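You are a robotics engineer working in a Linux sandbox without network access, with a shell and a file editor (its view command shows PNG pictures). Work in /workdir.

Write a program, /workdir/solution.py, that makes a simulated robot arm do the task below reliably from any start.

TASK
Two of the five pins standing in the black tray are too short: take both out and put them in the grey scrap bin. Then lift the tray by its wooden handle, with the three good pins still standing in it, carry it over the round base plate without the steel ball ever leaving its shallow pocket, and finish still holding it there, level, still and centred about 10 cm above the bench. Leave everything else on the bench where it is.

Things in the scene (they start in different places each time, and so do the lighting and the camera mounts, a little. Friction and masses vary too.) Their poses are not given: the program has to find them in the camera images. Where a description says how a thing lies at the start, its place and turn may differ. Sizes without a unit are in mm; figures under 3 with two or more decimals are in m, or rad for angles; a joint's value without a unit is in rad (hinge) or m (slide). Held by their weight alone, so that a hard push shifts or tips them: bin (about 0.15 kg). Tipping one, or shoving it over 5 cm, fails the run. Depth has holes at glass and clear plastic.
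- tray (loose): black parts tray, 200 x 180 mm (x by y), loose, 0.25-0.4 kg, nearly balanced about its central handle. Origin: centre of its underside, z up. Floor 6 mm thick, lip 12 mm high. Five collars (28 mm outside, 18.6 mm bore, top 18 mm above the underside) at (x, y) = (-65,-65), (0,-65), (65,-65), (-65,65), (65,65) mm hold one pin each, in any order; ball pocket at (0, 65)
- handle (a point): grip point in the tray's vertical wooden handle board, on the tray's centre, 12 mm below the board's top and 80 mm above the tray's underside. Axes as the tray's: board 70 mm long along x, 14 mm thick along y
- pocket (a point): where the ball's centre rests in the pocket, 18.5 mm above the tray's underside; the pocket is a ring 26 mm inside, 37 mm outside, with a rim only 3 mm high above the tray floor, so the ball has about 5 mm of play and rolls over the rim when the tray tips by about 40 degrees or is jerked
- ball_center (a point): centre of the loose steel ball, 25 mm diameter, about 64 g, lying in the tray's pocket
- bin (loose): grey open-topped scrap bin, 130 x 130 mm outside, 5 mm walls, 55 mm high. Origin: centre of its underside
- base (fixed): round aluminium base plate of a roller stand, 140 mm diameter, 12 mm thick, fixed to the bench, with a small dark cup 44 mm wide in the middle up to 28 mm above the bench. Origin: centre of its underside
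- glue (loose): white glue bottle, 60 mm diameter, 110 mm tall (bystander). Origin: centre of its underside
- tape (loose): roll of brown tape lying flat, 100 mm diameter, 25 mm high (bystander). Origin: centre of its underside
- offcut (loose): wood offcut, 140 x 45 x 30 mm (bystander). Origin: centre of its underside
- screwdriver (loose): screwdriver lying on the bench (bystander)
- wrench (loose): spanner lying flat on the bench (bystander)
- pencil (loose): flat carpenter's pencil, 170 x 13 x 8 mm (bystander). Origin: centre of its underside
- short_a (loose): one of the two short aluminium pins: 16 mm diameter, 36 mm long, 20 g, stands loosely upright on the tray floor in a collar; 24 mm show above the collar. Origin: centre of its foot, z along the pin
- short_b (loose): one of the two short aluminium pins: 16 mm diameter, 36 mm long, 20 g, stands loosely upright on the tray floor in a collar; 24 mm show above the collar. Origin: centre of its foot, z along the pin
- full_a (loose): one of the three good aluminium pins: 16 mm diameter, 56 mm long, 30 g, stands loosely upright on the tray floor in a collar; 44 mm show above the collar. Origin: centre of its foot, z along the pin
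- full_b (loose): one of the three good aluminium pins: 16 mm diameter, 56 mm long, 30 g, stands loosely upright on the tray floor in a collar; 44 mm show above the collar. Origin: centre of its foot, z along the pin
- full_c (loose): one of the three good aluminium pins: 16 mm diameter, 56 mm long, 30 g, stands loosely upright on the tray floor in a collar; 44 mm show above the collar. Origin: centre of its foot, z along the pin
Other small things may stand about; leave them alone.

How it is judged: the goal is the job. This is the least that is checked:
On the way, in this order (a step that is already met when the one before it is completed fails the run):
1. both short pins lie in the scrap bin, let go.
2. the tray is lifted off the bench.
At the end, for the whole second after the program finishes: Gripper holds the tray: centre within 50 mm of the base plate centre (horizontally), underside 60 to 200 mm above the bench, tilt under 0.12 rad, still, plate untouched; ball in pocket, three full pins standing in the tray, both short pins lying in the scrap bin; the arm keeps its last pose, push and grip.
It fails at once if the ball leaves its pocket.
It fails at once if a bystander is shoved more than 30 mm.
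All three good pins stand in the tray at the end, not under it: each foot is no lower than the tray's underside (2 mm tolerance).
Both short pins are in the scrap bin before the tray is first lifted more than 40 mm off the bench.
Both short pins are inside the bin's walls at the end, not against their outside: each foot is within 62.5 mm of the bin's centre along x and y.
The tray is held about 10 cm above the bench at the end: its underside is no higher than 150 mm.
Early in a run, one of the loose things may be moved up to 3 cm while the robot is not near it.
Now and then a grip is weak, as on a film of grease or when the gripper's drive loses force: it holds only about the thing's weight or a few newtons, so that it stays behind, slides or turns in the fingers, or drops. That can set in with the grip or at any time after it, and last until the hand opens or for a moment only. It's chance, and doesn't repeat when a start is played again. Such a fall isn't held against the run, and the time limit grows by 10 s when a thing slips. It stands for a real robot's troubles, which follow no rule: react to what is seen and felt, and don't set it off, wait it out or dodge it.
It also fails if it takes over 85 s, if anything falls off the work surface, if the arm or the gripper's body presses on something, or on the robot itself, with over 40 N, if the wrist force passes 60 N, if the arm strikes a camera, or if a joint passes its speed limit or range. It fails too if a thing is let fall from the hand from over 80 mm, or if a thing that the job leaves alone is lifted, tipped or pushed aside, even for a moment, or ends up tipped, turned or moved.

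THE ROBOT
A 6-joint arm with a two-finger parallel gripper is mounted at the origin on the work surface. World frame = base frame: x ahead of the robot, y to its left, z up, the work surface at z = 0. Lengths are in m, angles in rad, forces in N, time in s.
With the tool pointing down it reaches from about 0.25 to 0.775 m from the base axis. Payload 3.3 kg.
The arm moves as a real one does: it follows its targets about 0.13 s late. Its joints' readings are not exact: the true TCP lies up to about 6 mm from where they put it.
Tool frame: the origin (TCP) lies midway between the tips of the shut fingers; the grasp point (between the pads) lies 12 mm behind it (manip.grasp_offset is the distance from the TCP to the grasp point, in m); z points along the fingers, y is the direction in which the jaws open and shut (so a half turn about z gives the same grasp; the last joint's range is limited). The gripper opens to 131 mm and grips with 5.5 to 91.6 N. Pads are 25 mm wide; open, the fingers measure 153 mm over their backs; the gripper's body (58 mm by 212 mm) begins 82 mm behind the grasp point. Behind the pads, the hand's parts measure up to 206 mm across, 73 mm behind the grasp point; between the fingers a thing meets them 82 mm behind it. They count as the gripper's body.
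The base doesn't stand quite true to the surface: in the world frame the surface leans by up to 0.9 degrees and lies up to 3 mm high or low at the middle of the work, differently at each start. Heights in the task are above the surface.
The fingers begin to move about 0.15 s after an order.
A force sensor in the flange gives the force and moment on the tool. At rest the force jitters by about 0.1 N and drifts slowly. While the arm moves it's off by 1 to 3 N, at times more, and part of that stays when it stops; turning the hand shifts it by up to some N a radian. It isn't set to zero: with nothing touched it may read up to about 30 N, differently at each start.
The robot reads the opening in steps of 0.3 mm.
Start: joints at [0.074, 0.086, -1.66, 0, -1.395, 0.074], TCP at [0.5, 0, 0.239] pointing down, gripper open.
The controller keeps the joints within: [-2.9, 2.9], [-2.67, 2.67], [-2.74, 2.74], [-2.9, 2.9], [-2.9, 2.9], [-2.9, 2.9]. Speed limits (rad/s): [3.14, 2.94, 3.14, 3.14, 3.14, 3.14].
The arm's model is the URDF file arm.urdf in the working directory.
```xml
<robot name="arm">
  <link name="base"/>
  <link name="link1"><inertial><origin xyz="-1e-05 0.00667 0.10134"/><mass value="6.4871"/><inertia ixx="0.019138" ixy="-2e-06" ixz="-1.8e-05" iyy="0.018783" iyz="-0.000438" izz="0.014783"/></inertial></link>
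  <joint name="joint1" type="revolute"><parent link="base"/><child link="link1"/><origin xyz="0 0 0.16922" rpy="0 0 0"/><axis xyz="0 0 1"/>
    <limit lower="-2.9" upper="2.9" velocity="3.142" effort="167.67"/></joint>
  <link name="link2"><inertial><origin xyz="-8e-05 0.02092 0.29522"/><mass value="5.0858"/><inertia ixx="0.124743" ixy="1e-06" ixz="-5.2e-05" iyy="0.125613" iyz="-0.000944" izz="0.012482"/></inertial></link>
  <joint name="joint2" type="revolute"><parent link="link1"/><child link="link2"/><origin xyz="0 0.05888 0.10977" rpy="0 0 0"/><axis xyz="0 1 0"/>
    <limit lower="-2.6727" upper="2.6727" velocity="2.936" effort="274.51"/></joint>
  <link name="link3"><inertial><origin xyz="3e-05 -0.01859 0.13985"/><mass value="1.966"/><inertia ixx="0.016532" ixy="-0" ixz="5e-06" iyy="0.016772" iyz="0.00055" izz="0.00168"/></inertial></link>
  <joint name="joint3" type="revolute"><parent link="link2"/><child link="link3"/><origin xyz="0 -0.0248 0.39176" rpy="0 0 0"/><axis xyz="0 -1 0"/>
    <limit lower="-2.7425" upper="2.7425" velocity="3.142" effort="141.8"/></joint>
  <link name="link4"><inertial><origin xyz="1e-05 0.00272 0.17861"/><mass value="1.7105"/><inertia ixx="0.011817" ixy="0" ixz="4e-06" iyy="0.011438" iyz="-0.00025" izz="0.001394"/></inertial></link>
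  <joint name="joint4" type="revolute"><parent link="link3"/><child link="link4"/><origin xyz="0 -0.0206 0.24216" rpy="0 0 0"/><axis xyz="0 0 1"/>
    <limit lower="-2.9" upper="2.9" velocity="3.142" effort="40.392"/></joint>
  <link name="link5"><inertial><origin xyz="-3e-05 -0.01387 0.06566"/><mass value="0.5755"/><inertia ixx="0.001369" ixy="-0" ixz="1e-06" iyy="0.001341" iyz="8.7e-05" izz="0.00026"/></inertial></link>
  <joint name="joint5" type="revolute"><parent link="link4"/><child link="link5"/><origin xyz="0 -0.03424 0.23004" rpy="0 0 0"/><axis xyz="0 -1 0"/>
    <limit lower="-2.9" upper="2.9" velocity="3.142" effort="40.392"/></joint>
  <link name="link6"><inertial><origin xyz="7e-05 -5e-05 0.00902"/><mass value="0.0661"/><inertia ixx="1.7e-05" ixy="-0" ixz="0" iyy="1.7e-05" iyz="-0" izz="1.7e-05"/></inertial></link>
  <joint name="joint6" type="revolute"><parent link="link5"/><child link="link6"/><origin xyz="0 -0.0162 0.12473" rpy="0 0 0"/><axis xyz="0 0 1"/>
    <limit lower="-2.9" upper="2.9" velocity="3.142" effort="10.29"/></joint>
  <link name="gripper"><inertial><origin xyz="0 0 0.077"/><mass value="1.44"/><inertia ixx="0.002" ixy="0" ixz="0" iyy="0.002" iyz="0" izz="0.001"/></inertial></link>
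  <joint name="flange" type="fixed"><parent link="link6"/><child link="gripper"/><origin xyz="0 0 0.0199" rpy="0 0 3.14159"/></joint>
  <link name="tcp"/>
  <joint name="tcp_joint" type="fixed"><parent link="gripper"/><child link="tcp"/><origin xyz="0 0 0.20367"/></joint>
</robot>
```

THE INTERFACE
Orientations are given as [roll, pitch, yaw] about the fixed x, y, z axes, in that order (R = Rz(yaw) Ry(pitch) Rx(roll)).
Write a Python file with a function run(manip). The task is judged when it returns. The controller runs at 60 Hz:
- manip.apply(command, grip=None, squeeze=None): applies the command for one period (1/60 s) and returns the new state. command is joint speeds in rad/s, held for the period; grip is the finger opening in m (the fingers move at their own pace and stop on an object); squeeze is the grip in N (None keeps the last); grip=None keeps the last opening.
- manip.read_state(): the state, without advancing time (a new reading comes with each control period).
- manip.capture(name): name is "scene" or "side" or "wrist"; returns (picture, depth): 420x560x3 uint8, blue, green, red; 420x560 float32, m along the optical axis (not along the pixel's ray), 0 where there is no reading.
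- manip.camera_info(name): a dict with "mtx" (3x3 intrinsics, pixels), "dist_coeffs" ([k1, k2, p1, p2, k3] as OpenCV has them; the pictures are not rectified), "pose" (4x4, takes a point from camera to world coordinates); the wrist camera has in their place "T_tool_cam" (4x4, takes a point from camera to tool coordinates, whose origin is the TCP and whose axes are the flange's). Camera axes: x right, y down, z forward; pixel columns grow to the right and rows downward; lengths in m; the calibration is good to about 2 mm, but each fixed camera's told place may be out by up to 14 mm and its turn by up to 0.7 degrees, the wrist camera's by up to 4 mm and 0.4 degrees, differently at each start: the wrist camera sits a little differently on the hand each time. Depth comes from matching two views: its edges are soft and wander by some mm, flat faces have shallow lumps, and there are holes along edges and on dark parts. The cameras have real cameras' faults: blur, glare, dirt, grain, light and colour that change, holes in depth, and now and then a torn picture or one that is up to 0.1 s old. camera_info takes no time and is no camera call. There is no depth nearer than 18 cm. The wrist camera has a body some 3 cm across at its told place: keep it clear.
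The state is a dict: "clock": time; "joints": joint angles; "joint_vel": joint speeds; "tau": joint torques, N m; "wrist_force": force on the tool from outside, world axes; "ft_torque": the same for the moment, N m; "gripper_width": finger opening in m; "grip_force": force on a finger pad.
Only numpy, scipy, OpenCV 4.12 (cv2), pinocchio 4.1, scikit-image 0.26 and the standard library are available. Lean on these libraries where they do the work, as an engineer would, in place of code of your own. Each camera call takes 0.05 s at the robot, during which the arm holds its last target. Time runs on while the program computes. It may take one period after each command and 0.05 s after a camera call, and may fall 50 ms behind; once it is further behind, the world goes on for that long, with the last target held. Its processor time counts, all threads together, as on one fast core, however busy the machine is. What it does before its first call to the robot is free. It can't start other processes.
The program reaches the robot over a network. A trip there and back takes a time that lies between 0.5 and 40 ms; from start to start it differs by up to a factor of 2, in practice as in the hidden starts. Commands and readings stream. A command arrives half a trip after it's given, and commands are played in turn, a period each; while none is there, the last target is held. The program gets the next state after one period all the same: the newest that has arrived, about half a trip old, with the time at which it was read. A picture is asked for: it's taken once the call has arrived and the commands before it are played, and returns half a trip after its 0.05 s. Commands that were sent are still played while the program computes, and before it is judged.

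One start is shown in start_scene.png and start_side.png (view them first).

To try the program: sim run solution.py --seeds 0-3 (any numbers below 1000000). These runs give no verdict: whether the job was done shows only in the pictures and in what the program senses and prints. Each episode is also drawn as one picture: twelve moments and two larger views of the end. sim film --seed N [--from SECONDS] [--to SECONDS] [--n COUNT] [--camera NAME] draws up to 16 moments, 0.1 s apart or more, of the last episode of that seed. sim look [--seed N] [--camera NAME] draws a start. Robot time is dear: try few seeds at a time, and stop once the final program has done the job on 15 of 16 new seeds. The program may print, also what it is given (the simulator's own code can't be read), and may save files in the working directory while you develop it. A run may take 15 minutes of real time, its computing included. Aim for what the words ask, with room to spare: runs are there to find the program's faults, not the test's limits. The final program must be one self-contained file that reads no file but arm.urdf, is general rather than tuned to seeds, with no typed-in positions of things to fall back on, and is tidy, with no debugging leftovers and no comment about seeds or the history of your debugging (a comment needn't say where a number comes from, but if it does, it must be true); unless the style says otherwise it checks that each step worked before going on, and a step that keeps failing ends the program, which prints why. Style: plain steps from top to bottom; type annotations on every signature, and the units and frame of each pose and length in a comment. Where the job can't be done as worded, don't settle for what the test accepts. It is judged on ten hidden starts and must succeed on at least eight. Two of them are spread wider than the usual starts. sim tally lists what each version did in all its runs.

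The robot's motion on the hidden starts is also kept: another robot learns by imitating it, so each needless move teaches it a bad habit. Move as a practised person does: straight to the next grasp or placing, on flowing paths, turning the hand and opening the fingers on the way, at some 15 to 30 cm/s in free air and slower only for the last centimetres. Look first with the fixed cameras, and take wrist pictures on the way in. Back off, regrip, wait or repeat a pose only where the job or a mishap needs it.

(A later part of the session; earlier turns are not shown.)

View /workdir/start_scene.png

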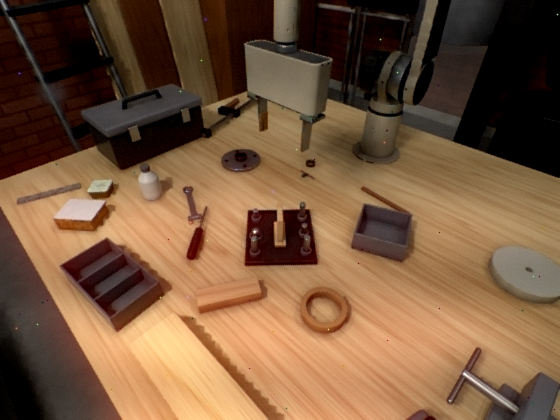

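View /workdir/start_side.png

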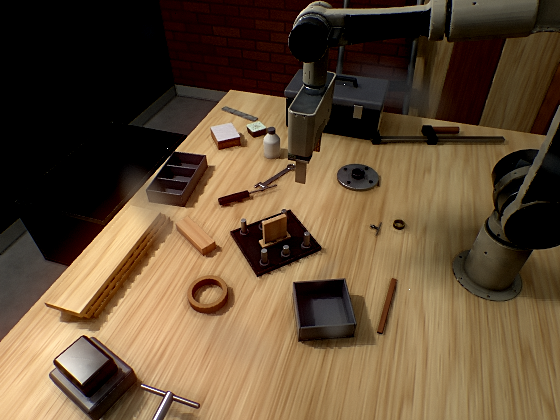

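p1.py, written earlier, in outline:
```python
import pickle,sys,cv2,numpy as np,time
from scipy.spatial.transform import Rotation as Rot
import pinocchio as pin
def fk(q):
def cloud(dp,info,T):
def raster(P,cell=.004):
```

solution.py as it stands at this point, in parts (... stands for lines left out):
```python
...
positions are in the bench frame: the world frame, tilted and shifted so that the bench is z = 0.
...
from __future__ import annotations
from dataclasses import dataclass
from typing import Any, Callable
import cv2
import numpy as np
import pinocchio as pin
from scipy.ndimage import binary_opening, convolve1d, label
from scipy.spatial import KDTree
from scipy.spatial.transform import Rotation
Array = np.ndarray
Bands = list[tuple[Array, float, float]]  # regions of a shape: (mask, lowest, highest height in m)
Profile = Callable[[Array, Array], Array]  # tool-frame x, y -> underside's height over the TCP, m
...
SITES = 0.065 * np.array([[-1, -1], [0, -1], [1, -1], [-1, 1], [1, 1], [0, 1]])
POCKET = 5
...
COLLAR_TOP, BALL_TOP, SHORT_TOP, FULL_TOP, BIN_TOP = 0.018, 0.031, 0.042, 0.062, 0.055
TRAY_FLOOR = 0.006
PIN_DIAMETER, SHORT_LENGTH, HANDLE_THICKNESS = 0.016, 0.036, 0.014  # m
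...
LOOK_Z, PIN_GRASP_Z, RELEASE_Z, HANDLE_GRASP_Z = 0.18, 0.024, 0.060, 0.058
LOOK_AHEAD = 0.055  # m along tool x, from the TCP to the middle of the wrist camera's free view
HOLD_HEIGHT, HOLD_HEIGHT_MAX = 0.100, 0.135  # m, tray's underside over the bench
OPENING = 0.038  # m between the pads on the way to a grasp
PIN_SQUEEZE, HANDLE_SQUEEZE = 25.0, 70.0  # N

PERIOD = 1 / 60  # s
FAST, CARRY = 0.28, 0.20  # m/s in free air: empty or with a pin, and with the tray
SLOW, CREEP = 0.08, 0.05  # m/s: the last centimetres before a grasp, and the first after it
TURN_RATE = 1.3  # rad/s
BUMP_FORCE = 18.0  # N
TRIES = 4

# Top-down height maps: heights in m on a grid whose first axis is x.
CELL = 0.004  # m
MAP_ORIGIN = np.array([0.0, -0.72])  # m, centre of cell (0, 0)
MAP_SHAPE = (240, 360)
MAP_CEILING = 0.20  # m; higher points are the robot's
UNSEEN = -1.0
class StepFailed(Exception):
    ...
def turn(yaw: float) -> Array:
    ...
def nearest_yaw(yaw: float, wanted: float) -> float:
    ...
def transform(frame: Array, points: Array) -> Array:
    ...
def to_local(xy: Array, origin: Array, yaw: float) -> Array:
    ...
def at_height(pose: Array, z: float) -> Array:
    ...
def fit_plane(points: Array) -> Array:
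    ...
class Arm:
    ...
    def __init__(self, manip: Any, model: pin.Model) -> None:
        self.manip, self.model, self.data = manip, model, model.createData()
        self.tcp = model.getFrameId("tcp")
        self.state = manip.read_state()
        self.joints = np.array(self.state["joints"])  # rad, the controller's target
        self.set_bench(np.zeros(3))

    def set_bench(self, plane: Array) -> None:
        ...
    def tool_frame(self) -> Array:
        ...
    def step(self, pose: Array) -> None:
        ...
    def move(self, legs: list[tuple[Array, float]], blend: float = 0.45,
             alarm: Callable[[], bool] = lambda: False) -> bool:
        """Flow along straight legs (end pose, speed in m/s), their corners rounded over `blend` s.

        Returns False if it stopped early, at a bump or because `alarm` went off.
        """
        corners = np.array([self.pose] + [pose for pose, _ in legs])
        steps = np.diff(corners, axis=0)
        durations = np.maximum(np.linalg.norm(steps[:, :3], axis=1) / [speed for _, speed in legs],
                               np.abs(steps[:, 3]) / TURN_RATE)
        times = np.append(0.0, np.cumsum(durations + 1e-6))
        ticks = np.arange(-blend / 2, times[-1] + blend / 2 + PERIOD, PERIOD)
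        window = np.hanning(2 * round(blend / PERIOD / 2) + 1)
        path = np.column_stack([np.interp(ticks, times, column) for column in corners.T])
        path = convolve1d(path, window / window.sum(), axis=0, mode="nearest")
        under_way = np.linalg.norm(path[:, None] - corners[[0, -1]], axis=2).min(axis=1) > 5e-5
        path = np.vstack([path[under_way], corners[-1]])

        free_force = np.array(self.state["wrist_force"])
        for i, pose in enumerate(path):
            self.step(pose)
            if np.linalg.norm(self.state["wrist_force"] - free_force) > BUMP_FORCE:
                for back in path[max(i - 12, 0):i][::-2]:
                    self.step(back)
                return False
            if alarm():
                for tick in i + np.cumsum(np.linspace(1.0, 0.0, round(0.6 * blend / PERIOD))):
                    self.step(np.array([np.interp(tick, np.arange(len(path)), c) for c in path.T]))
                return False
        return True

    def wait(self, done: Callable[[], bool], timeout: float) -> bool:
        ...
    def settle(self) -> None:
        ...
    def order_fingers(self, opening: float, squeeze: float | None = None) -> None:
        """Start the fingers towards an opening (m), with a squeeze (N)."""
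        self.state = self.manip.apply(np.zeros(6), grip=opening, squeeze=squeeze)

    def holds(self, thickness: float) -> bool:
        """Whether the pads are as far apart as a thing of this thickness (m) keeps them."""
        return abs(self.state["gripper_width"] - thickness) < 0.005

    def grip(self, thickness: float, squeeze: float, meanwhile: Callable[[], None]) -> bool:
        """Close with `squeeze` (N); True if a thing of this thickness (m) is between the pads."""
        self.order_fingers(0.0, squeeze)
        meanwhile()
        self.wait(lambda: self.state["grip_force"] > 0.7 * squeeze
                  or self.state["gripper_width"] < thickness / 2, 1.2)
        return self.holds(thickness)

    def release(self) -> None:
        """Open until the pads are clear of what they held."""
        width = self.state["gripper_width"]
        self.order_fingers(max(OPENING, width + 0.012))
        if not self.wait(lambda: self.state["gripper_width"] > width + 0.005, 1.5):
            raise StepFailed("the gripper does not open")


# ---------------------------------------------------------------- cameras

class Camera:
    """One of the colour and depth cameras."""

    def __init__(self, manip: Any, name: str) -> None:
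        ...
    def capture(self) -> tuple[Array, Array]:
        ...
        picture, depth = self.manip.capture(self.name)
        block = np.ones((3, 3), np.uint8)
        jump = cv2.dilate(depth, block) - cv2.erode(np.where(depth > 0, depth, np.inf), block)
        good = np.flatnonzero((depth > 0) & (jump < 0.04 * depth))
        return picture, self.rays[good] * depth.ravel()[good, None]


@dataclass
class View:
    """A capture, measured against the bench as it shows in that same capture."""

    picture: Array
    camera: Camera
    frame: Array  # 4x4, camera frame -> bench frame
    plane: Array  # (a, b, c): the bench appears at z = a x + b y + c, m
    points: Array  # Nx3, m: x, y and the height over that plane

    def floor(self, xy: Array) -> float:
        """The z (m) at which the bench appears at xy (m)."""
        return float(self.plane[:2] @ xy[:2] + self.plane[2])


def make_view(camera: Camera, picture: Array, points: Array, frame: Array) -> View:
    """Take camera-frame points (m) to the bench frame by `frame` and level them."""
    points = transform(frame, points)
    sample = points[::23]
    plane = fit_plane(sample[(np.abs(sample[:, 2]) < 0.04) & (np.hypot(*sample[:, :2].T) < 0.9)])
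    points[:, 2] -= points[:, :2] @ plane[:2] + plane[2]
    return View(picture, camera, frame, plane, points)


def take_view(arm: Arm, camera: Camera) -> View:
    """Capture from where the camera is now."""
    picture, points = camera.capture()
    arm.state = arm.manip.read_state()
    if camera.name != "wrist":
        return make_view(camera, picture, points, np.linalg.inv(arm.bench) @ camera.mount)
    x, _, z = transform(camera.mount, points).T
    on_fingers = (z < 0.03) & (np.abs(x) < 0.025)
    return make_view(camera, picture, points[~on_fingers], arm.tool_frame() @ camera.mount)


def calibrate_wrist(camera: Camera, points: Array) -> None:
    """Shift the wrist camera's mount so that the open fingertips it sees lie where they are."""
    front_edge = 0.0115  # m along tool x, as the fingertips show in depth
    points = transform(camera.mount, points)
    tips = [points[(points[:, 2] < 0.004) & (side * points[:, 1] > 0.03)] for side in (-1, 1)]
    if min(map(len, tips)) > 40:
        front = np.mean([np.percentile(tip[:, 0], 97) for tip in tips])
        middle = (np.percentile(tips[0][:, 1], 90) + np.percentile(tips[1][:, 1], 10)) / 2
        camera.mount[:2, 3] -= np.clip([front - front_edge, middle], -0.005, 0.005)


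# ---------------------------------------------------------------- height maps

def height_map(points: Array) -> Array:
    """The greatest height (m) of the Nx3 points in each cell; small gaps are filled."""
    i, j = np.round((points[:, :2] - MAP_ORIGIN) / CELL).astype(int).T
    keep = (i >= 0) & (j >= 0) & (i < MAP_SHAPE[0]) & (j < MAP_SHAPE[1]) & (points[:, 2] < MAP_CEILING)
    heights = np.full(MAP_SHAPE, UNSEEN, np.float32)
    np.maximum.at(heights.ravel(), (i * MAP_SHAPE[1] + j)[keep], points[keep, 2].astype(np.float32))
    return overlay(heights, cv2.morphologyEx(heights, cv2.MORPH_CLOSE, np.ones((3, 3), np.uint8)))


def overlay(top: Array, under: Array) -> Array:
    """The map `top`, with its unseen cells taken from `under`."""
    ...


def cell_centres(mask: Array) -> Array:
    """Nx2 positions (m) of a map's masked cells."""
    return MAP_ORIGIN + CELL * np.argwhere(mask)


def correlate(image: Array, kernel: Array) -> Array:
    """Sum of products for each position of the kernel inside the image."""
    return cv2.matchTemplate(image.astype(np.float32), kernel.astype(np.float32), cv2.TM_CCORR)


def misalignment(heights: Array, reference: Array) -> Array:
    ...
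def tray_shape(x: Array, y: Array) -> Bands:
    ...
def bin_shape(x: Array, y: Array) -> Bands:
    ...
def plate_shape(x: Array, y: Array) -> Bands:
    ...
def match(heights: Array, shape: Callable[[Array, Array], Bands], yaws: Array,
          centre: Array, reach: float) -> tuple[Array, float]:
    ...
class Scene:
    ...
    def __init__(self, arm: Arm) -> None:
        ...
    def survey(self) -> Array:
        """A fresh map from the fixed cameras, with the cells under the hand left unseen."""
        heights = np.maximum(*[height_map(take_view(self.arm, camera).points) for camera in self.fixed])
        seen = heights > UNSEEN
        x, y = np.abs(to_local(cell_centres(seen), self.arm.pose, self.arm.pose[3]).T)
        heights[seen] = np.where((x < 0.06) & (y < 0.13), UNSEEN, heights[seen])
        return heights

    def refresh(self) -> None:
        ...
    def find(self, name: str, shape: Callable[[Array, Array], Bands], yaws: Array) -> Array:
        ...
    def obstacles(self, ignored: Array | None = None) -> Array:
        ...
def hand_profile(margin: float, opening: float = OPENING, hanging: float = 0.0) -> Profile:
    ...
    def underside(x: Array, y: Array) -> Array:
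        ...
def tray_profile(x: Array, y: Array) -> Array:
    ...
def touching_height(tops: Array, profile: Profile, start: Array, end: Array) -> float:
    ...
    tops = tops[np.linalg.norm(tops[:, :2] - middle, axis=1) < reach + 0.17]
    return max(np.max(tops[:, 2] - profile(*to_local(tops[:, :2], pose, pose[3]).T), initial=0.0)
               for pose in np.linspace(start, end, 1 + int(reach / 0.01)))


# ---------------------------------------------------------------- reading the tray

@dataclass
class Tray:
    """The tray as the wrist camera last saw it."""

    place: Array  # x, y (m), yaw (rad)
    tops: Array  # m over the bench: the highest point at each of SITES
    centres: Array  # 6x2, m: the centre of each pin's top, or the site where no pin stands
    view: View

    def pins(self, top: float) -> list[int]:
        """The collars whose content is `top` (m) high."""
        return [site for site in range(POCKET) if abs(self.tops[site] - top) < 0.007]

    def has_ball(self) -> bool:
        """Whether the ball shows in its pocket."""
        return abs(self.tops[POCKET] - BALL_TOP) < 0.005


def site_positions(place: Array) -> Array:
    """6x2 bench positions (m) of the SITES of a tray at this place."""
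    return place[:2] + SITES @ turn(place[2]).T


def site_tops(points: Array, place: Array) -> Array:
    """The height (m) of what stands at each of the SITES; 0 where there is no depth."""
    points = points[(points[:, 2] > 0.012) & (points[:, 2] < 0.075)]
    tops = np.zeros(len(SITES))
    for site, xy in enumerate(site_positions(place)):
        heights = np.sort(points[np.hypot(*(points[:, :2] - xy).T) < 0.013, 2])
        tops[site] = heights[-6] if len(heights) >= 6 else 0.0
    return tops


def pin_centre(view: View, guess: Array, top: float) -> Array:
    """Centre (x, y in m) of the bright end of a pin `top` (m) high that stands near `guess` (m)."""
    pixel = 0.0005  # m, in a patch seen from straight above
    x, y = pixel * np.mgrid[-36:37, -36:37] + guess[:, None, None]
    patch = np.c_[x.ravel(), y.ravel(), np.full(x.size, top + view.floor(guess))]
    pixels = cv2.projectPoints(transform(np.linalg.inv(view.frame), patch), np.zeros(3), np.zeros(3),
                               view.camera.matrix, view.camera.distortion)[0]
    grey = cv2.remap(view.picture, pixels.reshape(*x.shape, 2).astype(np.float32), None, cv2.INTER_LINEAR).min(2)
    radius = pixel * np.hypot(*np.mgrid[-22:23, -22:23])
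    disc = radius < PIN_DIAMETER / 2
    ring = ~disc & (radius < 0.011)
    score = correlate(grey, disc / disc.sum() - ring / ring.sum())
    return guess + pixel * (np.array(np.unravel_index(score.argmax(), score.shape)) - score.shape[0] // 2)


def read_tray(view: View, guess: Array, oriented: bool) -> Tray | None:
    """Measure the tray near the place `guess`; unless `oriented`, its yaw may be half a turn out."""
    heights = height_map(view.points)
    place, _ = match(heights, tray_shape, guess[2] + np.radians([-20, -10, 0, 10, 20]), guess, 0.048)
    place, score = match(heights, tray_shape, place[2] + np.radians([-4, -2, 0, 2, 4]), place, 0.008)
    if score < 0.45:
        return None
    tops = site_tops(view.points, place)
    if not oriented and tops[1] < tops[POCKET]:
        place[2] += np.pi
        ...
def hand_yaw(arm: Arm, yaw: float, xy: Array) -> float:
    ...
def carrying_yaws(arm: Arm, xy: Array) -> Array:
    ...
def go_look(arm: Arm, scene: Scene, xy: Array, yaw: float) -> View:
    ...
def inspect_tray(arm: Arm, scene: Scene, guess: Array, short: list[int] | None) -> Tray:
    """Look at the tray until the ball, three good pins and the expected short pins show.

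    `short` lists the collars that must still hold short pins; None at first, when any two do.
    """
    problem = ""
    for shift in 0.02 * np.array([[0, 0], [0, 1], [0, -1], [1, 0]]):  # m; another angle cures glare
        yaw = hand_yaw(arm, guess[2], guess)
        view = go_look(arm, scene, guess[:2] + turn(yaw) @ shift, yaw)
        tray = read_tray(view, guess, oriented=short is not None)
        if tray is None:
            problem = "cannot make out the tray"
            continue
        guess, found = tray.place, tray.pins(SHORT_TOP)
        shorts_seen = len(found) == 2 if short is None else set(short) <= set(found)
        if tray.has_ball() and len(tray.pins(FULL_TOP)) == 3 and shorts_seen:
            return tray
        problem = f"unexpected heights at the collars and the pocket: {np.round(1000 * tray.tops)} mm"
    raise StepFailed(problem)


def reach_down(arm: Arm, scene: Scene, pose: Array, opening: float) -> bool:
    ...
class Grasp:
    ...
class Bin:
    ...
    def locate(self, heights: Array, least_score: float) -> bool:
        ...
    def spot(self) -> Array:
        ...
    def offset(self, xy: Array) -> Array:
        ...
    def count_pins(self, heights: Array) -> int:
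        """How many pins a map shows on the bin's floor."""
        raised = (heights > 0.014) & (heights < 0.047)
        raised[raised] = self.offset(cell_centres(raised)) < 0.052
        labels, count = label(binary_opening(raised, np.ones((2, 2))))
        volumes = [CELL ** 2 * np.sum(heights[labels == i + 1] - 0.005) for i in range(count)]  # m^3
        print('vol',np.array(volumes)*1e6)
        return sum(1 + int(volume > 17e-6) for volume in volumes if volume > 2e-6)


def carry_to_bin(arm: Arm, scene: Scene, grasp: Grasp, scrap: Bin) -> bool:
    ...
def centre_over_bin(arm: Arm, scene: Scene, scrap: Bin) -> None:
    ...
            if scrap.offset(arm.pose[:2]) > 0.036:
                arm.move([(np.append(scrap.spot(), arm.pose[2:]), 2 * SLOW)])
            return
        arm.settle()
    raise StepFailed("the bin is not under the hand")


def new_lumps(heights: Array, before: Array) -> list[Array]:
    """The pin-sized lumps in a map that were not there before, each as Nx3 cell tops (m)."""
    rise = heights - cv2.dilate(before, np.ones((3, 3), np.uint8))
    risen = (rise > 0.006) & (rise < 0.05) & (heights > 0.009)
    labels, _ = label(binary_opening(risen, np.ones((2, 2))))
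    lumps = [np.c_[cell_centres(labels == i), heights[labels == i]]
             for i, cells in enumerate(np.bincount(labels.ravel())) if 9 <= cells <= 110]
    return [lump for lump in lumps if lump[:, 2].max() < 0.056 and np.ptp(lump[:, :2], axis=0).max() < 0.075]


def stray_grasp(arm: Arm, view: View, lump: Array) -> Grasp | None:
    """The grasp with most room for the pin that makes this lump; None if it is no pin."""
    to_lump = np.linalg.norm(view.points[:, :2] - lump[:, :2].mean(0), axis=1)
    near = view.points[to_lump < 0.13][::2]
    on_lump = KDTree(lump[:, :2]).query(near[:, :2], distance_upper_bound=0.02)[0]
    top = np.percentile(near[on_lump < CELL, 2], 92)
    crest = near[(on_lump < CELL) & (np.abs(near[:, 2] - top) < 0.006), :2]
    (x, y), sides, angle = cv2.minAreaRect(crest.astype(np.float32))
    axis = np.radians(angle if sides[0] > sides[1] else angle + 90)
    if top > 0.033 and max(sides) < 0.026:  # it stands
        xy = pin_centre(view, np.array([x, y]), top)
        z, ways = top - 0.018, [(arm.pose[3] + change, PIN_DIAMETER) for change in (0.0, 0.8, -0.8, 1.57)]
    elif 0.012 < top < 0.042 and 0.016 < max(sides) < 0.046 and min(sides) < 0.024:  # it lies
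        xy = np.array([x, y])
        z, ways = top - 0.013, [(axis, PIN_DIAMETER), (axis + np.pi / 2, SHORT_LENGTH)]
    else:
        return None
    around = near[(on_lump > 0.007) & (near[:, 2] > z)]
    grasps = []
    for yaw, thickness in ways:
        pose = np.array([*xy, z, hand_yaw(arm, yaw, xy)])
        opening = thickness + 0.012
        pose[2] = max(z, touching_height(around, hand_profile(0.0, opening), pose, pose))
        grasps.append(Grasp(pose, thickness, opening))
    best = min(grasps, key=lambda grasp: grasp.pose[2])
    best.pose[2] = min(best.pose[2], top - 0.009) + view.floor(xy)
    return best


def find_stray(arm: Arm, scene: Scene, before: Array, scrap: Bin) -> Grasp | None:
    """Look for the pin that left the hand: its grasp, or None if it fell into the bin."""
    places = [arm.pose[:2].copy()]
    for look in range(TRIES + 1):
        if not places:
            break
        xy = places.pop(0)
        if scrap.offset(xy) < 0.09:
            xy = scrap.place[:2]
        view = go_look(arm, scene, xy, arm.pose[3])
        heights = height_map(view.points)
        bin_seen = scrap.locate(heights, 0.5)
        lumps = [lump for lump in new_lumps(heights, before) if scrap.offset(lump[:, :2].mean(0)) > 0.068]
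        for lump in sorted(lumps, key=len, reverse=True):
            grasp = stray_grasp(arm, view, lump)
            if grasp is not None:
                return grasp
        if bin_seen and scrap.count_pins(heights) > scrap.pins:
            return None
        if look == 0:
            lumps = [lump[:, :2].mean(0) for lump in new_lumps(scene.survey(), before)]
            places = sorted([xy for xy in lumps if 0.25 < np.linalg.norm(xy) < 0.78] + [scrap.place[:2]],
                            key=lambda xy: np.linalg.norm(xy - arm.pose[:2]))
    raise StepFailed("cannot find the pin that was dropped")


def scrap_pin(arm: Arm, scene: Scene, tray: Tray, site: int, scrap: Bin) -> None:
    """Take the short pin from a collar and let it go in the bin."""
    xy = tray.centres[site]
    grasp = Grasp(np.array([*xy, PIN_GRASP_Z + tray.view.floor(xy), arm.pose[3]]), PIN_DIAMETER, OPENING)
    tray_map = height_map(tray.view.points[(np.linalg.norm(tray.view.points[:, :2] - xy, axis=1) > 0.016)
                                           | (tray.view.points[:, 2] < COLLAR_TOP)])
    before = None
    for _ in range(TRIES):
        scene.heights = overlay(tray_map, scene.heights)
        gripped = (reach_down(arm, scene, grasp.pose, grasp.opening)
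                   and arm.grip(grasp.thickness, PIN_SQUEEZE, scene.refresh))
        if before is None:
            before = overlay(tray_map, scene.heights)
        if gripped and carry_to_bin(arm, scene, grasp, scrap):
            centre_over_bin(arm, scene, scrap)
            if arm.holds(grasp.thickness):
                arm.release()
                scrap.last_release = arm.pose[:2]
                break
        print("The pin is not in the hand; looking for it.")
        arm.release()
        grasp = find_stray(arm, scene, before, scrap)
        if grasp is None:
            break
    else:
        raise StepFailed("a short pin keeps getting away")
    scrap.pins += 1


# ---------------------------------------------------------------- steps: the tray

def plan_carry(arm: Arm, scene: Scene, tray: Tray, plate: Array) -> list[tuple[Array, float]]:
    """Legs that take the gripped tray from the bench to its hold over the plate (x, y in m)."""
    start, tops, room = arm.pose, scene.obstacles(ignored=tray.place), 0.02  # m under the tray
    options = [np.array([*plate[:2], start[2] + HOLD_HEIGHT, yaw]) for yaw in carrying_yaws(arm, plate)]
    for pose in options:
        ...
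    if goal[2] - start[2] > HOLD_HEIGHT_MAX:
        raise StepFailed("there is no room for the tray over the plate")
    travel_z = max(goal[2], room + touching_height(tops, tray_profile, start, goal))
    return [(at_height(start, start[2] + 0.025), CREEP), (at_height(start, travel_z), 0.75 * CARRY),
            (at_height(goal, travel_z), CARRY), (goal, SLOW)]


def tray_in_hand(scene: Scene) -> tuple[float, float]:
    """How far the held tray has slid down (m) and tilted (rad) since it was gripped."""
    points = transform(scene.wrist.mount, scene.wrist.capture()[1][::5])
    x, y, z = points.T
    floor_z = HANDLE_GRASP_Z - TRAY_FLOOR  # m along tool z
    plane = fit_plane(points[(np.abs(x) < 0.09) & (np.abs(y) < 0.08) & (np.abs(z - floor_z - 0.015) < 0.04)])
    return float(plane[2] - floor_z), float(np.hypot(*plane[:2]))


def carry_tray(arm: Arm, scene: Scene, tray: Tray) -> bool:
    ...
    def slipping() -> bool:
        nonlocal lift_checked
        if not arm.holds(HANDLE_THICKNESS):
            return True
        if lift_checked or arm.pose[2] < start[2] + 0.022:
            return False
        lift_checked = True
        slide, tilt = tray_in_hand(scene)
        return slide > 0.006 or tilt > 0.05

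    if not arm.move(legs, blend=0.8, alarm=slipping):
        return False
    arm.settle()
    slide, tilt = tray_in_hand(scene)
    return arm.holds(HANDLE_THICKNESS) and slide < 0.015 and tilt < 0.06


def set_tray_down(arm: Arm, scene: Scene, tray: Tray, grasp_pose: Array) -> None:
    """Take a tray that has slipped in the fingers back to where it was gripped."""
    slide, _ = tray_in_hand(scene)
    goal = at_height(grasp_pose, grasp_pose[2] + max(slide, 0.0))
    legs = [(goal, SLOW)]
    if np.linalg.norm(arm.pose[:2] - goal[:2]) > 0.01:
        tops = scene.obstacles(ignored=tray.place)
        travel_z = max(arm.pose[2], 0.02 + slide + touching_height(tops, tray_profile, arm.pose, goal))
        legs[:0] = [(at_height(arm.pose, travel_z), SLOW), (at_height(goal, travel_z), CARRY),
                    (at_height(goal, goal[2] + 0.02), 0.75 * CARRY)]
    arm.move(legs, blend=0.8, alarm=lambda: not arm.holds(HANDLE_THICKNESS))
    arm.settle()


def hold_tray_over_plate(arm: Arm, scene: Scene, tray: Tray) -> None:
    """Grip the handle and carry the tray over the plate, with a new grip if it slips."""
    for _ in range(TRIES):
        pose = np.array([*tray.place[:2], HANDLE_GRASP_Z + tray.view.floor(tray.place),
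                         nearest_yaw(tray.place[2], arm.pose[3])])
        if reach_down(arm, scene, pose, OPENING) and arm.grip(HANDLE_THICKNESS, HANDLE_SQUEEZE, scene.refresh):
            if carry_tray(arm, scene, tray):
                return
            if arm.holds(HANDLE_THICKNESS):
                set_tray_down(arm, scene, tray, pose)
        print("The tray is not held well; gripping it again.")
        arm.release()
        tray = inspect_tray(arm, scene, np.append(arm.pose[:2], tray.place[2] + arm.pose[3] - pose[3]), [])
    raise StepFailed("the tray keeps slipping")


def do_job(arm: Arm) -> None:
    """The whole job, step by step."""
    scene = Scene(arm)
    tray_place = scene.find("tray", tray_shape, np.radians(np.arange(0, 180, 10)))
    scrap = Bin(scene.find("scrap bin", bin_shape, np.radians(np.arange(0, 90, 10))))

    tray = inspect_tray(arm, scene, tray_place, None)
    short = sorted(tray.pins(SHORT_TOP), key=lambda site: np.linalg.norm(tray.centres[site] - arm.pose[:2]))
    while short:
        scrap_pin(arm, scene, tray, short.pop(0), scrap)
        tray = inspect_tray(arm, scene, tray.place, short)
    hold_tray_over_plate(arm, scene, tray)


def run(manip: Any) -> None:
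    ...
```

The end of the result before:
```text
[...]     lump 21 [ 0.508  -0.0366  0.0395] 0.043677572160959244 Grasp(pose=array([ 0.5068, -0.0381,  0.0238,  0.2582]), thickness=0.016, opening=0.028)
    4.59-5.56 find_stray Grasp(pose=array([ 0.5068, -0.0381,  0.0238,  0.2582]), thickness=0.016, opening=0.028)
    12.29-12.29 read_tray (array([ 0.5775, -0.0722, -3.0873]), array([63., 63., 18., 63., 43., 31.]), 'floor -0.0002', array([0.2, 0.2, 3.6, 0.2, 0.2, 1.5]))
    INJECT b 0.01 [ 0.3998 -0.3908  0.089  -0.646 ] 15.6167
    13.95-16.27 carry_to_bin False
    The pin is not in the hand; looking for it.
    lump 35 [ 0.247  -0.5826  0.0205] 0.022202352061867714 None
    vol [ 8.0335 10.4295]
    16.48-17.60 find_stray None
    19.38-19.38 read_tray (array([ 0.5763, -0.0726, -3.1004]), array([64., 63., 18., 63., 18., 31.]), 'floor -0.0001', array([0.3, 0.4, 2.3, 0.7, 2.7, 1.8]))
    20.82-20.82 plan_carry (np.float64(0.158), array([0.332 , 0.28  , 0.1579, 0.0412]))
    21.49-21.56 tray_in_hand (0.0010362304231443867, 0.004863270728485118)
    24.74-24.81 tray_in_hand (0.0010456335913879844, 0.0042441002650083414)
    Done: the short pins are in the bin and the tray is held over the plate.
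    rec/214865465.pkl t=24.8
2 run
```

```bash
cd /workdir; cat > m.py <<'E'
import pickle,glob,numpy as np,cv2,sys
import solution as S
from p1 import fk
np.set_printoptions(precision=1,suppress=True,linewidth=200)
class M:
    def __init__(s,d): s.d=d
    def camera_info(s,n): return s.d['info'][n]
    def capture(s,n): return s.cur
for f in sorted(glob.glob('rec/*.pkl'))[int(sys.argv[1]):]:
    d=pickle.load(open(f,'rb'));m=M(d);c=S.Camera(m,'wrist');o=[]
    F=np.array([l[3]['wrist_force'] for l in d['log']]);g=np.array([l[3]['grip_force'] for l in d['log']])
    W=[s for s in d['shots'] if s[0]=='wrist']
    for n,st,r in W[1:]:
        T=fk(st['joints'])
        if T[2,3]<.17 or st['gripper_width']<.02: continue
        m.cur=r;pic,p=c.capture();v=S.make_view(c,pic,p,T@c.mount)
        t=S.read_tray(v,np.r_[(T@[.055,0,0,1])[:2],np.arctan2(T[1,0],T[0,0])],False)
        if t: o.append(min(int(((np.linalg.norm(v.points[:,:2]-t.centres[i],axis=1)<.013)&(abs(v.points[:,2]-t.tops[i])<.004)).sum()) for i in range(6) if t.tops[i]>.025))
    m.cur=W[-1][2];P=S.transform(c.mount,c.capture()[1]);h=.058-P[:,2]
    b=[int(((np.hypot(P[:,0],P[:,1]-y)<.013)&(h>.024)&(h<.036)).sum()) for y in(-.065,.065)]
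    i=np.flatnonzero(g>60)
    print(f,'top px',o,'ball',b,'dF run %.1f'%np.linalg.norm(F-F[0],axis=1).max(),'dF from grip %.1f'%np.linalg.norm(F[i[0]+12:]-F[i[0]+12],axis=1).max() if len(i) else '')
E
python3 m.py 0
```

```text
rec/214547042.pkl top px [185, 212, 218] ball [697, 160] dF run 7.9 dF from grip 14.7
rec/214548865.pkl top px [141, 184, 170] ball [756, 0] dF run 8.6 dF from grip 15.6
rec/214740411.pkl top px [198, 196, 251] ball [204, 796] dF run 5.9 dF from grip 8.1
rec/214742984.pkl top px [195, 59, 193] ball [762, 181] dF run 11.4 dF from grip 12.0
rec/214744196.pkl top px [197, 192, 222] ball [819, 0] dF run 8.6 dF from grip 7.7
rec/214744718.pkl top px [56, 207, 216] ball [209, 756] dF run 11.5 dF from grip 9.2
rec/214770097.pkl top px [190, 198, 236] ball [198, 903] dF run 6.6 dF from grip 9.5
rec/214770829.pkl top px [192, 207, 207] ball [747, 150] dF run 6.5 dF from grip 8.8
rec/214830264.pkl top px [66, 203, 210] ball [683, 158] dF run 6.6 dF from grip 8.8
rec/214830870.pkl top px [197, 187, 207] ball [0, 630] dF run 7.9 dF from grip 9.7
rec/214865465.pkl top px [173, 173, 234] ball [162, 631] dF run 5.9 dF from grip 8.1
rec/214870069.pkl top px [173, 180] ball [711, 147] dF run 7.5 dF from grip 12.2
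```

```bash
cd /workdir; cat > ed.py <<'E'
s=open('solution.py').read()
def rep(a,b):
    global s
    assert s.count(a)==1,(s.count(a),a); s=s.replace(a,b)
def between(a,b,new):
    global s
    i=s.index(a); j=s.index(b,i); s=s[:i]+new+s[j:]
rep("BUMP_FORCE = 18.0  # N","BUMP_FORCE = 20.0  # N")
rep('''        self.set_bench(np.zeros(3))
''','''        self.free_force = np.array(self.state["wrist_force"])  # N, world axes, with the hand empty
        self.set_bench(np.zeros(3))
''')
rep('''        free_force = np.array(self.state["wrist_force"])
        for i''','''        if self.state["gripper_width"] > OPENING - 0.002 and self.state["grip_force"] < 1.0:
            self.free_force = np.array(self.state["wrist_force"])
        for i''')
rep('- free_force)','- self.free_force)')
between('    def grip(','    def release','''    def grip(self, thickness: float, squeeze: float, meanwhile: Callable[[], None]) -> bool:
        """Close on a thing of this thickness (m); True if the pads hold it with about `squeeze` (N)."""
        def firm() -> bool:
            return self.state["grip_force"] > 0.7 * squeeze

        self.order_fingers(0.0, squeeze)
        meanwhile()
        self.wait(lambda: firm() or self.state["gripper_width"] < thickness / 2, 0.7)
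        if self.holds(thickness) and not firm():
            print("The grip is weak; closing again.")
            self.release()
            self.order_fingers(0.0, squeeze)
            self.wait(lambda: not self.holds(thickness), 0.3)
            self.wait(lambda: firm() and self.holds(thickness), 0.9)
        return self.holds(thickness) and firm()

'''.replace("            self.wait(lambda: not self.holds(thickness), 0.3)\n",""))
rep('''        width = self.state["gripper_width"]
        self.order_fingers(max(OPENING, width + 0.012))
        if not self.wait(lambda: self.state["gripper_width"] > width + 0.005, 1.5):''',
'''        width = self.state["gripper_width"]
        self.order_fingers(opening or width + 0.012)
        if not self.wait(lambda: self.state["gripper_width"] > width + 0.005, 1.5):'''.replace("opening or width + 0.012","max(opening, width + 0.012)"))
rep('''    def release(self) -> None:
        """Open until the pads are clear of what they held."""''','''    def release(self, opening: float = OPENING) -> None:
        """Open to at least `opening` (m), waiting until the pads are clear of what they held."""''')
rep('''            self.release()
            self.order''','''            self.release(0.0)
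            self.order''')
rep("(x < 0.06) & (y < 0.13)","(x < 0.10) & (y < 0.13)")
rep("set(short) <= set(found)","found == short")
rep("    short = sorted(tray.pins(SHORT_TOP), key=lambda site: np.linalg.norm(tray.centres[site] - arm.pose[:2]))\n","    short = tray.pins(SHORT_TOP)\n")
rep("        print('vol',np.array(volumes)*1e6)\n","")
rep("volume > 17e-6","volume > 15e-6")
between('def new_lumps','def stray_grasp','''def new_lumps(heights: Array, before: Array) -> list[Array]:
    """The pin-sized lumps in a map that were not there before, each as Nx3 cell tops (m)."""
    rise = heights - cv2.dilate(before, np.ones((3, 3), np.uint8))
    labels, cells = patches((rise > 0.006) & (rise < 0.05) & (heights > 0.009))
    lumps = []
    for i in np.flatnonzero((cells >= 9) & (cells <= 110)):
        lump = labels == i
        # The edge of a larger thing can look new too, but its top goes on beyond the lump.
        level, _ = patches(np.abs(heights - np.percentile(heights[lump], 80)) < 0.0035)
        whole = lump | np.isin(level, level[lump & (level > 0)])
        if heights[lump].max() < 0.056 and np.ptp(cell_centres(whole), axis=0).max() < 0.06:
            lumps.append(np.c_[cell_centres(lump), heights[lump]])
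    return lumps


''')
rep('''def correlate(''','''def patches(mask: Array) -> tuple[Array, Array]:
    """Labels of the mask's connected patches, without one-cell slivers, and each label's cell count."""
    labels, _ = label(binary_opening(mask, np.ones((2, 2))))
    return labels, np.bincount(labels.ravel())


def correlate(''')
rep('''        labels, count = label(binary_opening(raised, np.ones((2, 2))))
        volumes = [CELL ** 2 * np.sum(heights[labels == i + 1] - 0.005) for i in range(count)]  # m^3
        return sum(1 + int(volume > 15e-6) for volume in volumes if volume > 2e-6)
''','''        volumes = CELL ** 2 * np.bincount(patches(raised)[0].ravel(), heights.ravel() - 0.005)[1:]  # m^3
        return int(np.sum(volumes > 2e-6) + np.sum(volumes > 15e-6))  # two that touch make one big patch
''')
between('def find_stray','# ---------------------------------------------------------------- steps: the tray','''def find_stray(arm: Arm, scene: Scene, before: Array, scrap: Bin) -> Grasp | None:
    """Look for the pin that left the hand: its grasp, or None if it fell into the bin.

    The wrist camera looks where it fell, then wherever the fixed cameras see something new.
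    """
    spots = [arm.pose[:2]]  # x, y (m)
    for look in range(TRIES + 1):
        over_bin = scrap.offset(spots[0]) < 0.09
        view = go_look(arm, scene, scrap.place[:2] if over_bin else spots[0], arm.pose[3])
        heights = height_map(view.points)
        if scrap.locate(heights, 0.5) and scrap.count_pins(heights) > scrap.pins:
            return None
        for lump in sorted(new_lumps(heights, before), key=len, reverse=True):
            grasp = stray_grasp(arm, view, lump) if scrap.offset(lump[:, :2].mean(0)) > 0.068 else None
            if grasp is not None:
                return grasp
        if look == 0:
            spots += [lump[:, :2].mean(0) for lump in new_lumps(scene.survey(), before)] + [scrap.place[:2]]
        spots = sorted([xy for xy in spots[1:] if 0.25 < np.linalg.norm(xy) < 0.78],
                       key=lambda xy: np.linalg.norm(xy - arm.pose[:2]))
        if not spots:
            break
    raise StepFailed("cannot find the pin that was dropped")


def scrap_pin(arm: Arm, scene: Scene, tray: Tray, site: int, scrap: Bin) -> None:
    """Take the short pin from a collar and let it go in the bin."""
    xy = tray.centres[site]
    grasp = Grasp(np.array([*xy, PIN_GRASP_Z + tray.view.floor(xy), arm.pose[3]]), PIN_DIAMETER, OPENING)
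    scene.heights = overlay(height_map(tray.view.points), scene.heights)
    without_pin = scene.heights.copy()
    from_pin = np.linalg.norm(cell_centres(np.ones(MAP_SHAPE)) - xy, axis=1).reshape(MAP_SHAPE)
    without_pin[from_pin < 0.016] = COLLAR_TOP
    for _ in range(TRIES):
        if (reach_down(arm, scene, grasp.pose, grasp.opening)
                and arm.grip(grasp.thickness, PIN_SQUEEZE, scene.refresh)
                and carry_to_bin(arm, scene, grasp, scrap)):
            centre_over_bin(arm, scene, scrap)
            if arm.holds(grasp.thickness):
                arm.release()
                scrap.last_release = arm.pose[:2]
                return
        print("The pin is not in the hand; looking for it.")
        arm.release(grasp.opening)
        grasp = find_stray(arm, scene, without_pin, scrap)
        if grasp is None:
            return
    raise StepFailed("a short pin keeps getting away")


''')
rep('''        scrap_pin(arm, scene, tray, short.pop(0), scrap)
''','''        scrap_pin(arm, scene, tray, short.pop(0), scrap)
        scrap.pins += 1
''')
between('def tray_in_hand','def set_tray_down','''@dataclass
class Hang:
    """How the tray hangs in the hand."""

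    slide: float  # m it has slid down since it was gripped
    tilt: float  # rad
    ball_seen: bool


def tray_in_hand(arm: Arm, scene: Scene, tray_yaw: float) -> Hang:
    """Measure the held tray, whose x axis lies at `tray_yaw` (rad, seen from above) to the tool's."""
    # Points in a frame that has z up and its origin at the underside of a tray that has not slid.
    points = transform(scene.wrist.mount, scene.wrist.capture()[1][::3]) * (1, -1, -1) + (0, 0, HANDLE_GRASP_Z)
    x, y, z = points.T
    plane = fit_plane(points[(np.abs(x) < 0.09) & (np.abs(y) < 0.08) & (z > -0.05) & (z < 0.03)])
    points[:, 2] += TRAY_FLOOR - (points[:, :2] @ plane[:2] + plane[2])
    ball_top = site_tops(points, np.array([0.0, 0.0, tray_yaw]))[POCKET]
    return Hang(TRAY_FLOOR - plane[2], np.hypot(*plane[:2]), abs(ball_top - BALL_TOP) < 0.006)


def carry_tray(arm: Arm, scene: Scene, tray: Tray) -> bool:
    """Carry the gripped tray over the plate; True if it hangs there level and still."""
    start, tray_yaw = arm.pose, tray.place[2] - arm.pose[3]
    legs = plan_carry(arm, scene, tray, scene.find("base plate", plate_shape, np.zeros(1)))
    hangs: list[Hang] = []

    def slipping() -> bool:
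        if not arm.holds(HANDLE_THICKNESS):
            return True
        if hangs or arm.pose[2] < start[2] + 0.022:
            return False
        hangs.append(tray_in_hand(arm, scene, tray_yaw))  # once, just clear of the bench
        return hangs[0].slide > 0.006 or hangs[0].tilt > 0.05 or arm.state["grip_force"] < HANDLE_SQUEEZE / 2

    if not arm.move(legs, blend=0.8, alarm=slipping):
        return False
    arm.settle()
    for _ in range(TRIES):
        if not arm.holds(HANDLE_THICKNESS):
            return False
        last, hang = hangs[-1], tray_in_hand(arm, scene, tray_yaw)
        if hang.slide > 0.018 or hang.tilt > 0.07:
            return False
        if abs(hang.slide - last.slide) < 0.001 and abs(hang.tilt - last.tilt) < 0.01 and hang.ball_seen:
            return True
        hangs.append(hang)
        arm.wait(lambda: not arm.holds(HANDLE_THICKNESS), 0.4)  # is it still moving in the fingers?
    if not hangs[-1].ball_seen:
        raise StepFailed("the ball does not show in its pocket")
    return False


'''.replace("arm: Arm, scene: Scene, tray_yaw","scene: Scene, tray_yaw").replace("tray_in_hand(arm, scene","tray_in_hand(scene"))
between('    slide, _ = tray_in_hand','def hold_tray_over_plate','''    slide = max(tray_in_hand(scene, tray.place[2] - grasp_pose[3]).slide, 0.0)
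    goal = at_height(grasp_pose, grasp_pose[2] + slide)
    legs = [(goal, CREEP)]
    if arm.pose[2] > goal[2] + 0.04:
        legs.insert(0, (at_height(goal, goal[2] + 0.02), 0.75 * CARRY))
    if np.linalg.norm(arm.pose[:2] - goal[:2]) > 0.01:
        tops = scene.obstacles(ignored=tray.place)
        travel_z = max(arm.pose[2], 0.02 + slide + touching_height(tops, tray_profile, arm.pose, goal))
        legs[:0] = [(at_height(arm.pose, travel_z), SLOW), (at_height(goal, travel_z), CARRY)]
    arm.move(legs, blend=0.8, alarm=lambda: not arm.holds(HANDLE_THICKNESS))
    arm.settle()


''')
open('solution.py','w').write(s)
E
python3 ed.py; sed -i "s/_st\['left'\]=9/_st['left']=22/" inj.txt
cat >> inj.txt <<'E'
TRAY=PLAN.get('tray'); _h=HOOK; _t={}
_ct=carry_tray; _ti=tray_in_hand
def carry_tray(arm,scene,tray):
    _t['n']=_t.get('n',0)+1; _t['arm']=arm; _t['z']=arm.pose[2]; _t['looks']=0
    return _ct(arm,scene,tray)
def tray_in_hand(scene,yaw):
    h=_ti(scene,yaw); _t['looks']+=1
    if TRAY=='fake' and _t['n']==1 and _t['looks']==2: h.tilt=.1
    return h
def HOOK(s,grip,squeeze):
    if TRAY in('slide','stay') and _t.get('n')==1:
        dz=_t['arm'].pose[2]-_t['z']
        if 'a' not in _t and dz>.0002: _t['a']=1; print('INJECT tray'); return .0165,squeeze
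        if 'b' not in _t and dz>(.012 if TRAY=='slide' else .02): _t['b']=1; return 0.,squeeze
    return _h(s,grip,squeeze)
E
source inj.sh; inj "{0:('z',0.0003),2:('d',0.20),'tray':'slide'}" 12-13; inj "{0:('d',0.05),2:('b',0.10),'tray':'fake'}" 14-15
```

```text
seed 12: ran (38.27 s, 0.42 s of it while the program computed)
  peaks (forces smoothed over 0.04 s; joint_speed as a share of its limit): {'wrist_N': 6.1, 'joint_speed': 0.5}
  printed:
    1.84-1.84 read_tray (array([ 0.5627, -0.0567, -2.2907]), array([63., 63., 43., 43., 62., 32.]), 'floor 0.0009', array([0.2, 0.3, 0.3, 0.4, 0.4, 0.7]))
    INJECT z 0.0003 [ 0.4707 -0.0628  0.0254  0.8727] 3.5083
    3.44-4.38 carry_to_bin False
    The pin is not in the hand; looking for it.
       5.59 bin False [ 0.38   -0.432   1.2217] 0.00
    lump 19 [ 0.4697 -0.0596  0.0399] 0.04395119100809097 Grasp(pose=array([ 0.4692, -0.0613,  0.025 ,  0.8959]), thickness=0.016, opening=0.028)
    4.59-5.59 find_stray Grasp(pose=array([ 0.4692, -0.0613,  0.025 ,  0.8959]), thickness=0.016, opening=0.028)
    11.97-12.03 read_tray (array([ 0.5584, -0.0559, -2.2966]), array([64., 64., 18., 43., 63., 31.]), 'floor 0.0007', array([0.4, 0.2, 1.7, 0. , 0.5, 1.8]))
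    INJECT d 0.2 [ 0.5253 -0.2124  0.1037  0.9581] 15.2667
    13.82-16.13 carry_to_bin False
    The pin is not in the hand; looking for it.
       19.50 bin False [ 0.384  -0.42    1.2217] 0.15
    lump 42 [ 0.4756 -0.2697  0.015 ] 0.01776668056845665 Grasp(pose=array([ 0.4758, -0.2698,  0.004 , -0.792 ]), thickness=0.036, opening=0.048)
    16.35-19.50 find_stray Grasp(pose=array([ 0.4758, -0.2698,  0.004 , -0.792 ]), thickness=0.036, opening=0.048)
    26.18-26.18 read_tray (array([ 0.5553, -0.0557, -2.289 ]), array([63., 64., 18., 18., 63., 31.]), 'floor 0.0007', array([0.3, 0.1, 0.8, 1.3, 0.3, 0.8]))
    27.62-27.62 plan_carry (np.float64(0.159), array([0.428 , 0.372 , 0.1587, 0.8526]))
    INJECT tray
    28.28-28.35 tray_in_hand Hang(slide=np.float64(0.012411545299027018), tilt=np.float64(0.0038852802201432015), ball_seen=np.True_)
    28.83-28.90 tray_in_hand Hang(slide=np.float64(0.013497258105801584), tilt=np.float64(0.0030525097442204332), ball_seen=np.True_)
    The tray is not held well; gripping it again.
    31.43-31.43 read_tray (array([ 0.5556, -0.0552, -2.2915]), array([63., 64., 18., 19., 63., 32.]), 'floor 0.0008', array([0.2, 0.3, 1.1, 0.7, 0.3, 0.8]))
    32.88-32.88 plan_carry (np.float64(0.159), array([0.428 , 0.372 , 0.1588, 0.8501]))
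    33.55-33.62 tray_in_hand Hang(slide=np.float64(0.000772167485953915), tilt=np.float64(0.005601775287004821), ball_seen=np.True_)
    36.83-36.90 tray_in_hand Hang(slide=np.float64(0.0007964106725350233), tilt=np.float64(0.005176218605371191), ball_seen=np.True_)
    Done: the short pins are in the bin and the tray is held over the plate.
    rec/215035515.pkl t=36.9
seed 13: ran (22.27 s, 0.44 s of it while the program computed)
  peaks (forces smoothed over 0.04 s; joint_speed as a share of its limit): {'wrist_N': 2.55, 'joint_speed': 0.44}
  printed:
    1.57-1.62 read_tray (array([ 0.6062,  0.0202, -0.4872]), array([63., 44., 43., 64., 63., 31.]), 'floor 0.0008', array([0.2, 0.7, 0.3, 0.8, 0.4, 1.9]))
    INJECT z 0.0003 [ 0.5755 -0.0379  0.0253 -0.5236] 3.325
    3.26-4.19 carry_to_bin False
    The pin is not in the hand; looking for it.
       5.28 bin False [0.364 0.224 0.   ] 0.00
    lump 20 [ 0.5728 -0.0364  0.0393] 0.04366299882531166 Grasp(pose=array([ 0.5738, -0.0368,  0.0242, -0.5236]), thickness=0.016, opening=0.028)
    4.41-5.28 find_stray Grasp(pose=array([ 0.5738, -0.0368,  0.0242, -0.5236]), thickness=0.016, opening=0.028)
    11.53-11.53 read_tray (array([ 0.6044,  0.0193, -0.4994]), array([64., 19., 44., 63., 63., 32.]), 'floor 0.0007', array([0.6, 0.5, 0.9, 0.9, 0.4, 1.6]))
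    INJECT d 0.2 [ 0.5024  0.0839  0.1361 -0.4872] 14.9417
    13.39-15.81 carry_to_bin False
    The pin is not in the hand; looking for it.
       19.17 bin False [0.368 0.22  0.   ] 0.09
    lump 13 [0.4535 0.1305 0.0147] 0.01673083007335663 None
       20.18 bin False [0.368 0.22  0.   ] 0.00
       20.90 bin False [0.368 0.22  0.   ] 0.00
    Stopped: cannot find the pin that was dropped.
    rec/215015660.pkl t=20.9
2 run
seed 14: ran (24.27 s, 0.35 s of it while the program computed)
  peaks (forces smoothed over 0.04 s; joint_speed as a share of its limit): {'wrist_N': 8.47, 'joint_speed': 0.5}
  printed:
    1.52-1.57 read_tray (array([ 0.4794, -0.1173,  2.8071]), array([43., 63., 43., 64., 63., 32.]), 'floor 0.0005', array([0.2, 0.1, 0.4, 0.5, 0.5, 1.6]))
    INJECT d 0.05 [ 0.5616 -0.0261  0.0892 -0.3491] 4.2167
    3.37-5.08 carry_to_bin False
    The pin is not in the hand; looking for it.
    lump 45 [0.5833 0.0464 0.0148] 0.018430601805448532 Grasp(pose=array([0.5832, 0.0462, 0.0018, 1.1252]), thickness=0.016, opening=0.028)
    5.30-6.27 find_stray Grasp(pose=array([0.5832, 0.0462, 0.0018, 1.1252]), thickness=0.016, opening=0.028)
    13.54-13.54 read_tray (array([ 0.4776, -0.1168,  2.8212]), array([19., 63., 43., 64., 63., 32.]), 'floor 0.0001', array([1.1, 0.2, 0.4, 0.4, 0.2, 2.7]))
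    INJECT b 0.1 [ 0.5453  0.2567  0.0903 -0.3345] 16.925
    15.14-17.79 carry_to_bin False
    The pin is not in the hand; looking for it.
    18.01-19.12 find_stray None
    21.46-21.46 read_tray (array([ 0.4773, -0.1158,  2.8323]), array([19., 63., 18., 63., 63., 31.]), 'floor 0.0004', array([1.4, 0.1, 0.4, 0.4, 0.3, 2. ]))
    Stopped: there is no room for the tray over the plate.
    rec/215070100.pkl t=22.9
seed 15: ran (39.8 s, 0.35 s of it while the program computed)
  peaks (forces smoothed over 0.04 s; joint_speed as a share of its limit): {'wrist_N': 5.07, 'joint_speed': 0.43}
  printed:
    2.23-2.23 read_tray (array([ 0.5038,  0.0222, -1.7786]), array([43., 63., 63., 63., 43., 32.]), 'floor -0.0007', array([0.2, 0.2, 0.4, 0.4, 0.2, 1.7]))
    INJECT d 0.05 [0.4551 0.1493 0.0925 1.3963] 4.9667
    4.10-5.85 carry_to_bin False
    The pin is not in the hand; looking for it.
       9.12 bin False [0.484  0.42   1.3963] 0.10
    lump 42 [0.4523 0.2272 0.0146] 0.01781955175101757 Grasp(pose=array([0.4532, 0.2267, 0.0005, 1.723 ]), thickness=0.016, opening=0.028)
    6.08-9.12 find_stray Grasp(pose=array([0.4532, 0.2267, 0.0005, 1.723 ]), thickness=0.016, opening=0.028)
    15.38-15.38 read_tray (array([ 0.5022,  0.0223, -1.7572]), array([19., 63., 63., 64., 43., 32.]), 'floor -0.0003', array([2.8, 0.1, 0.4, 0.7, 0.2, 2.5]))
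    INJECT b 0.1 [0.5174 0.3413 0.1355 1.363 ] 19.225
    16.98-20.11 carry_to_bin False
    The pin is not in the hand; looking for it.
    20.34-21.41 find_stray None
    23.53-23.53 read_tray (array([ 0.5013,  0.0229, -1.771 ]), array([18., 63., 63., 63., 18., 32.]), 'floor -0.0004', array([2.4, 0.3, 0.4, 0.6, 1.8, 2.3]))
    25.00-25.00 plan_carry (np.float64(0.158), array([ 0.424 , -0.32  ,  0.1576,  1.3706]))
    25.67-25.74 tray_in_hand Hang(slide=np.float64(0.0008231713539246918), tilt=np.float64(0.009641467450727038), ball_seen=np.True_)
    28.51-28.58 tray_in_hand Hang(slide=np.float64(0.0008362332791976134), tilt=np.float64(0.009252419211635086), ball_seen=np.True_)
    28.58-28.66 tray_in_hand Hang(slide=np.float64(0.0008229109156554625), tilt=np.float64(0.009646124169017733), ball_seen=np.True_)
    The tray is not held well; gripping it again.
    33.34-33.34 read_tray (array([ 0.5005,  0.0227, -1.7695]), array([18., 63., 63., 63., 18., 32.]), 'floor -0.0003', array([1.4, 0.4, 0.4, 0.5, 1.4, 1.3]))
    34.81-34.81 plan_carry (np.float64(0.158), array([ 0.424 , -0.324 ,  0.1577,  1.3721]))
    35.48-35.55 tray_in_hand Hang(slide=np.float64(0.0010758269760406027), tilt=np.float64(0.009579509908062585), ball_seen=np.True_)
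    38.35-38.42 tray_in_hand Hang(slide=np.float64(0.001045806508057738), tilt=np.float64(0.0096599486982498), ball_seen=np.True_)
    Done: the short pins are in the bin and the tray is held over the plate.
    rec/215089347.pkl t=38.4
2 run
```

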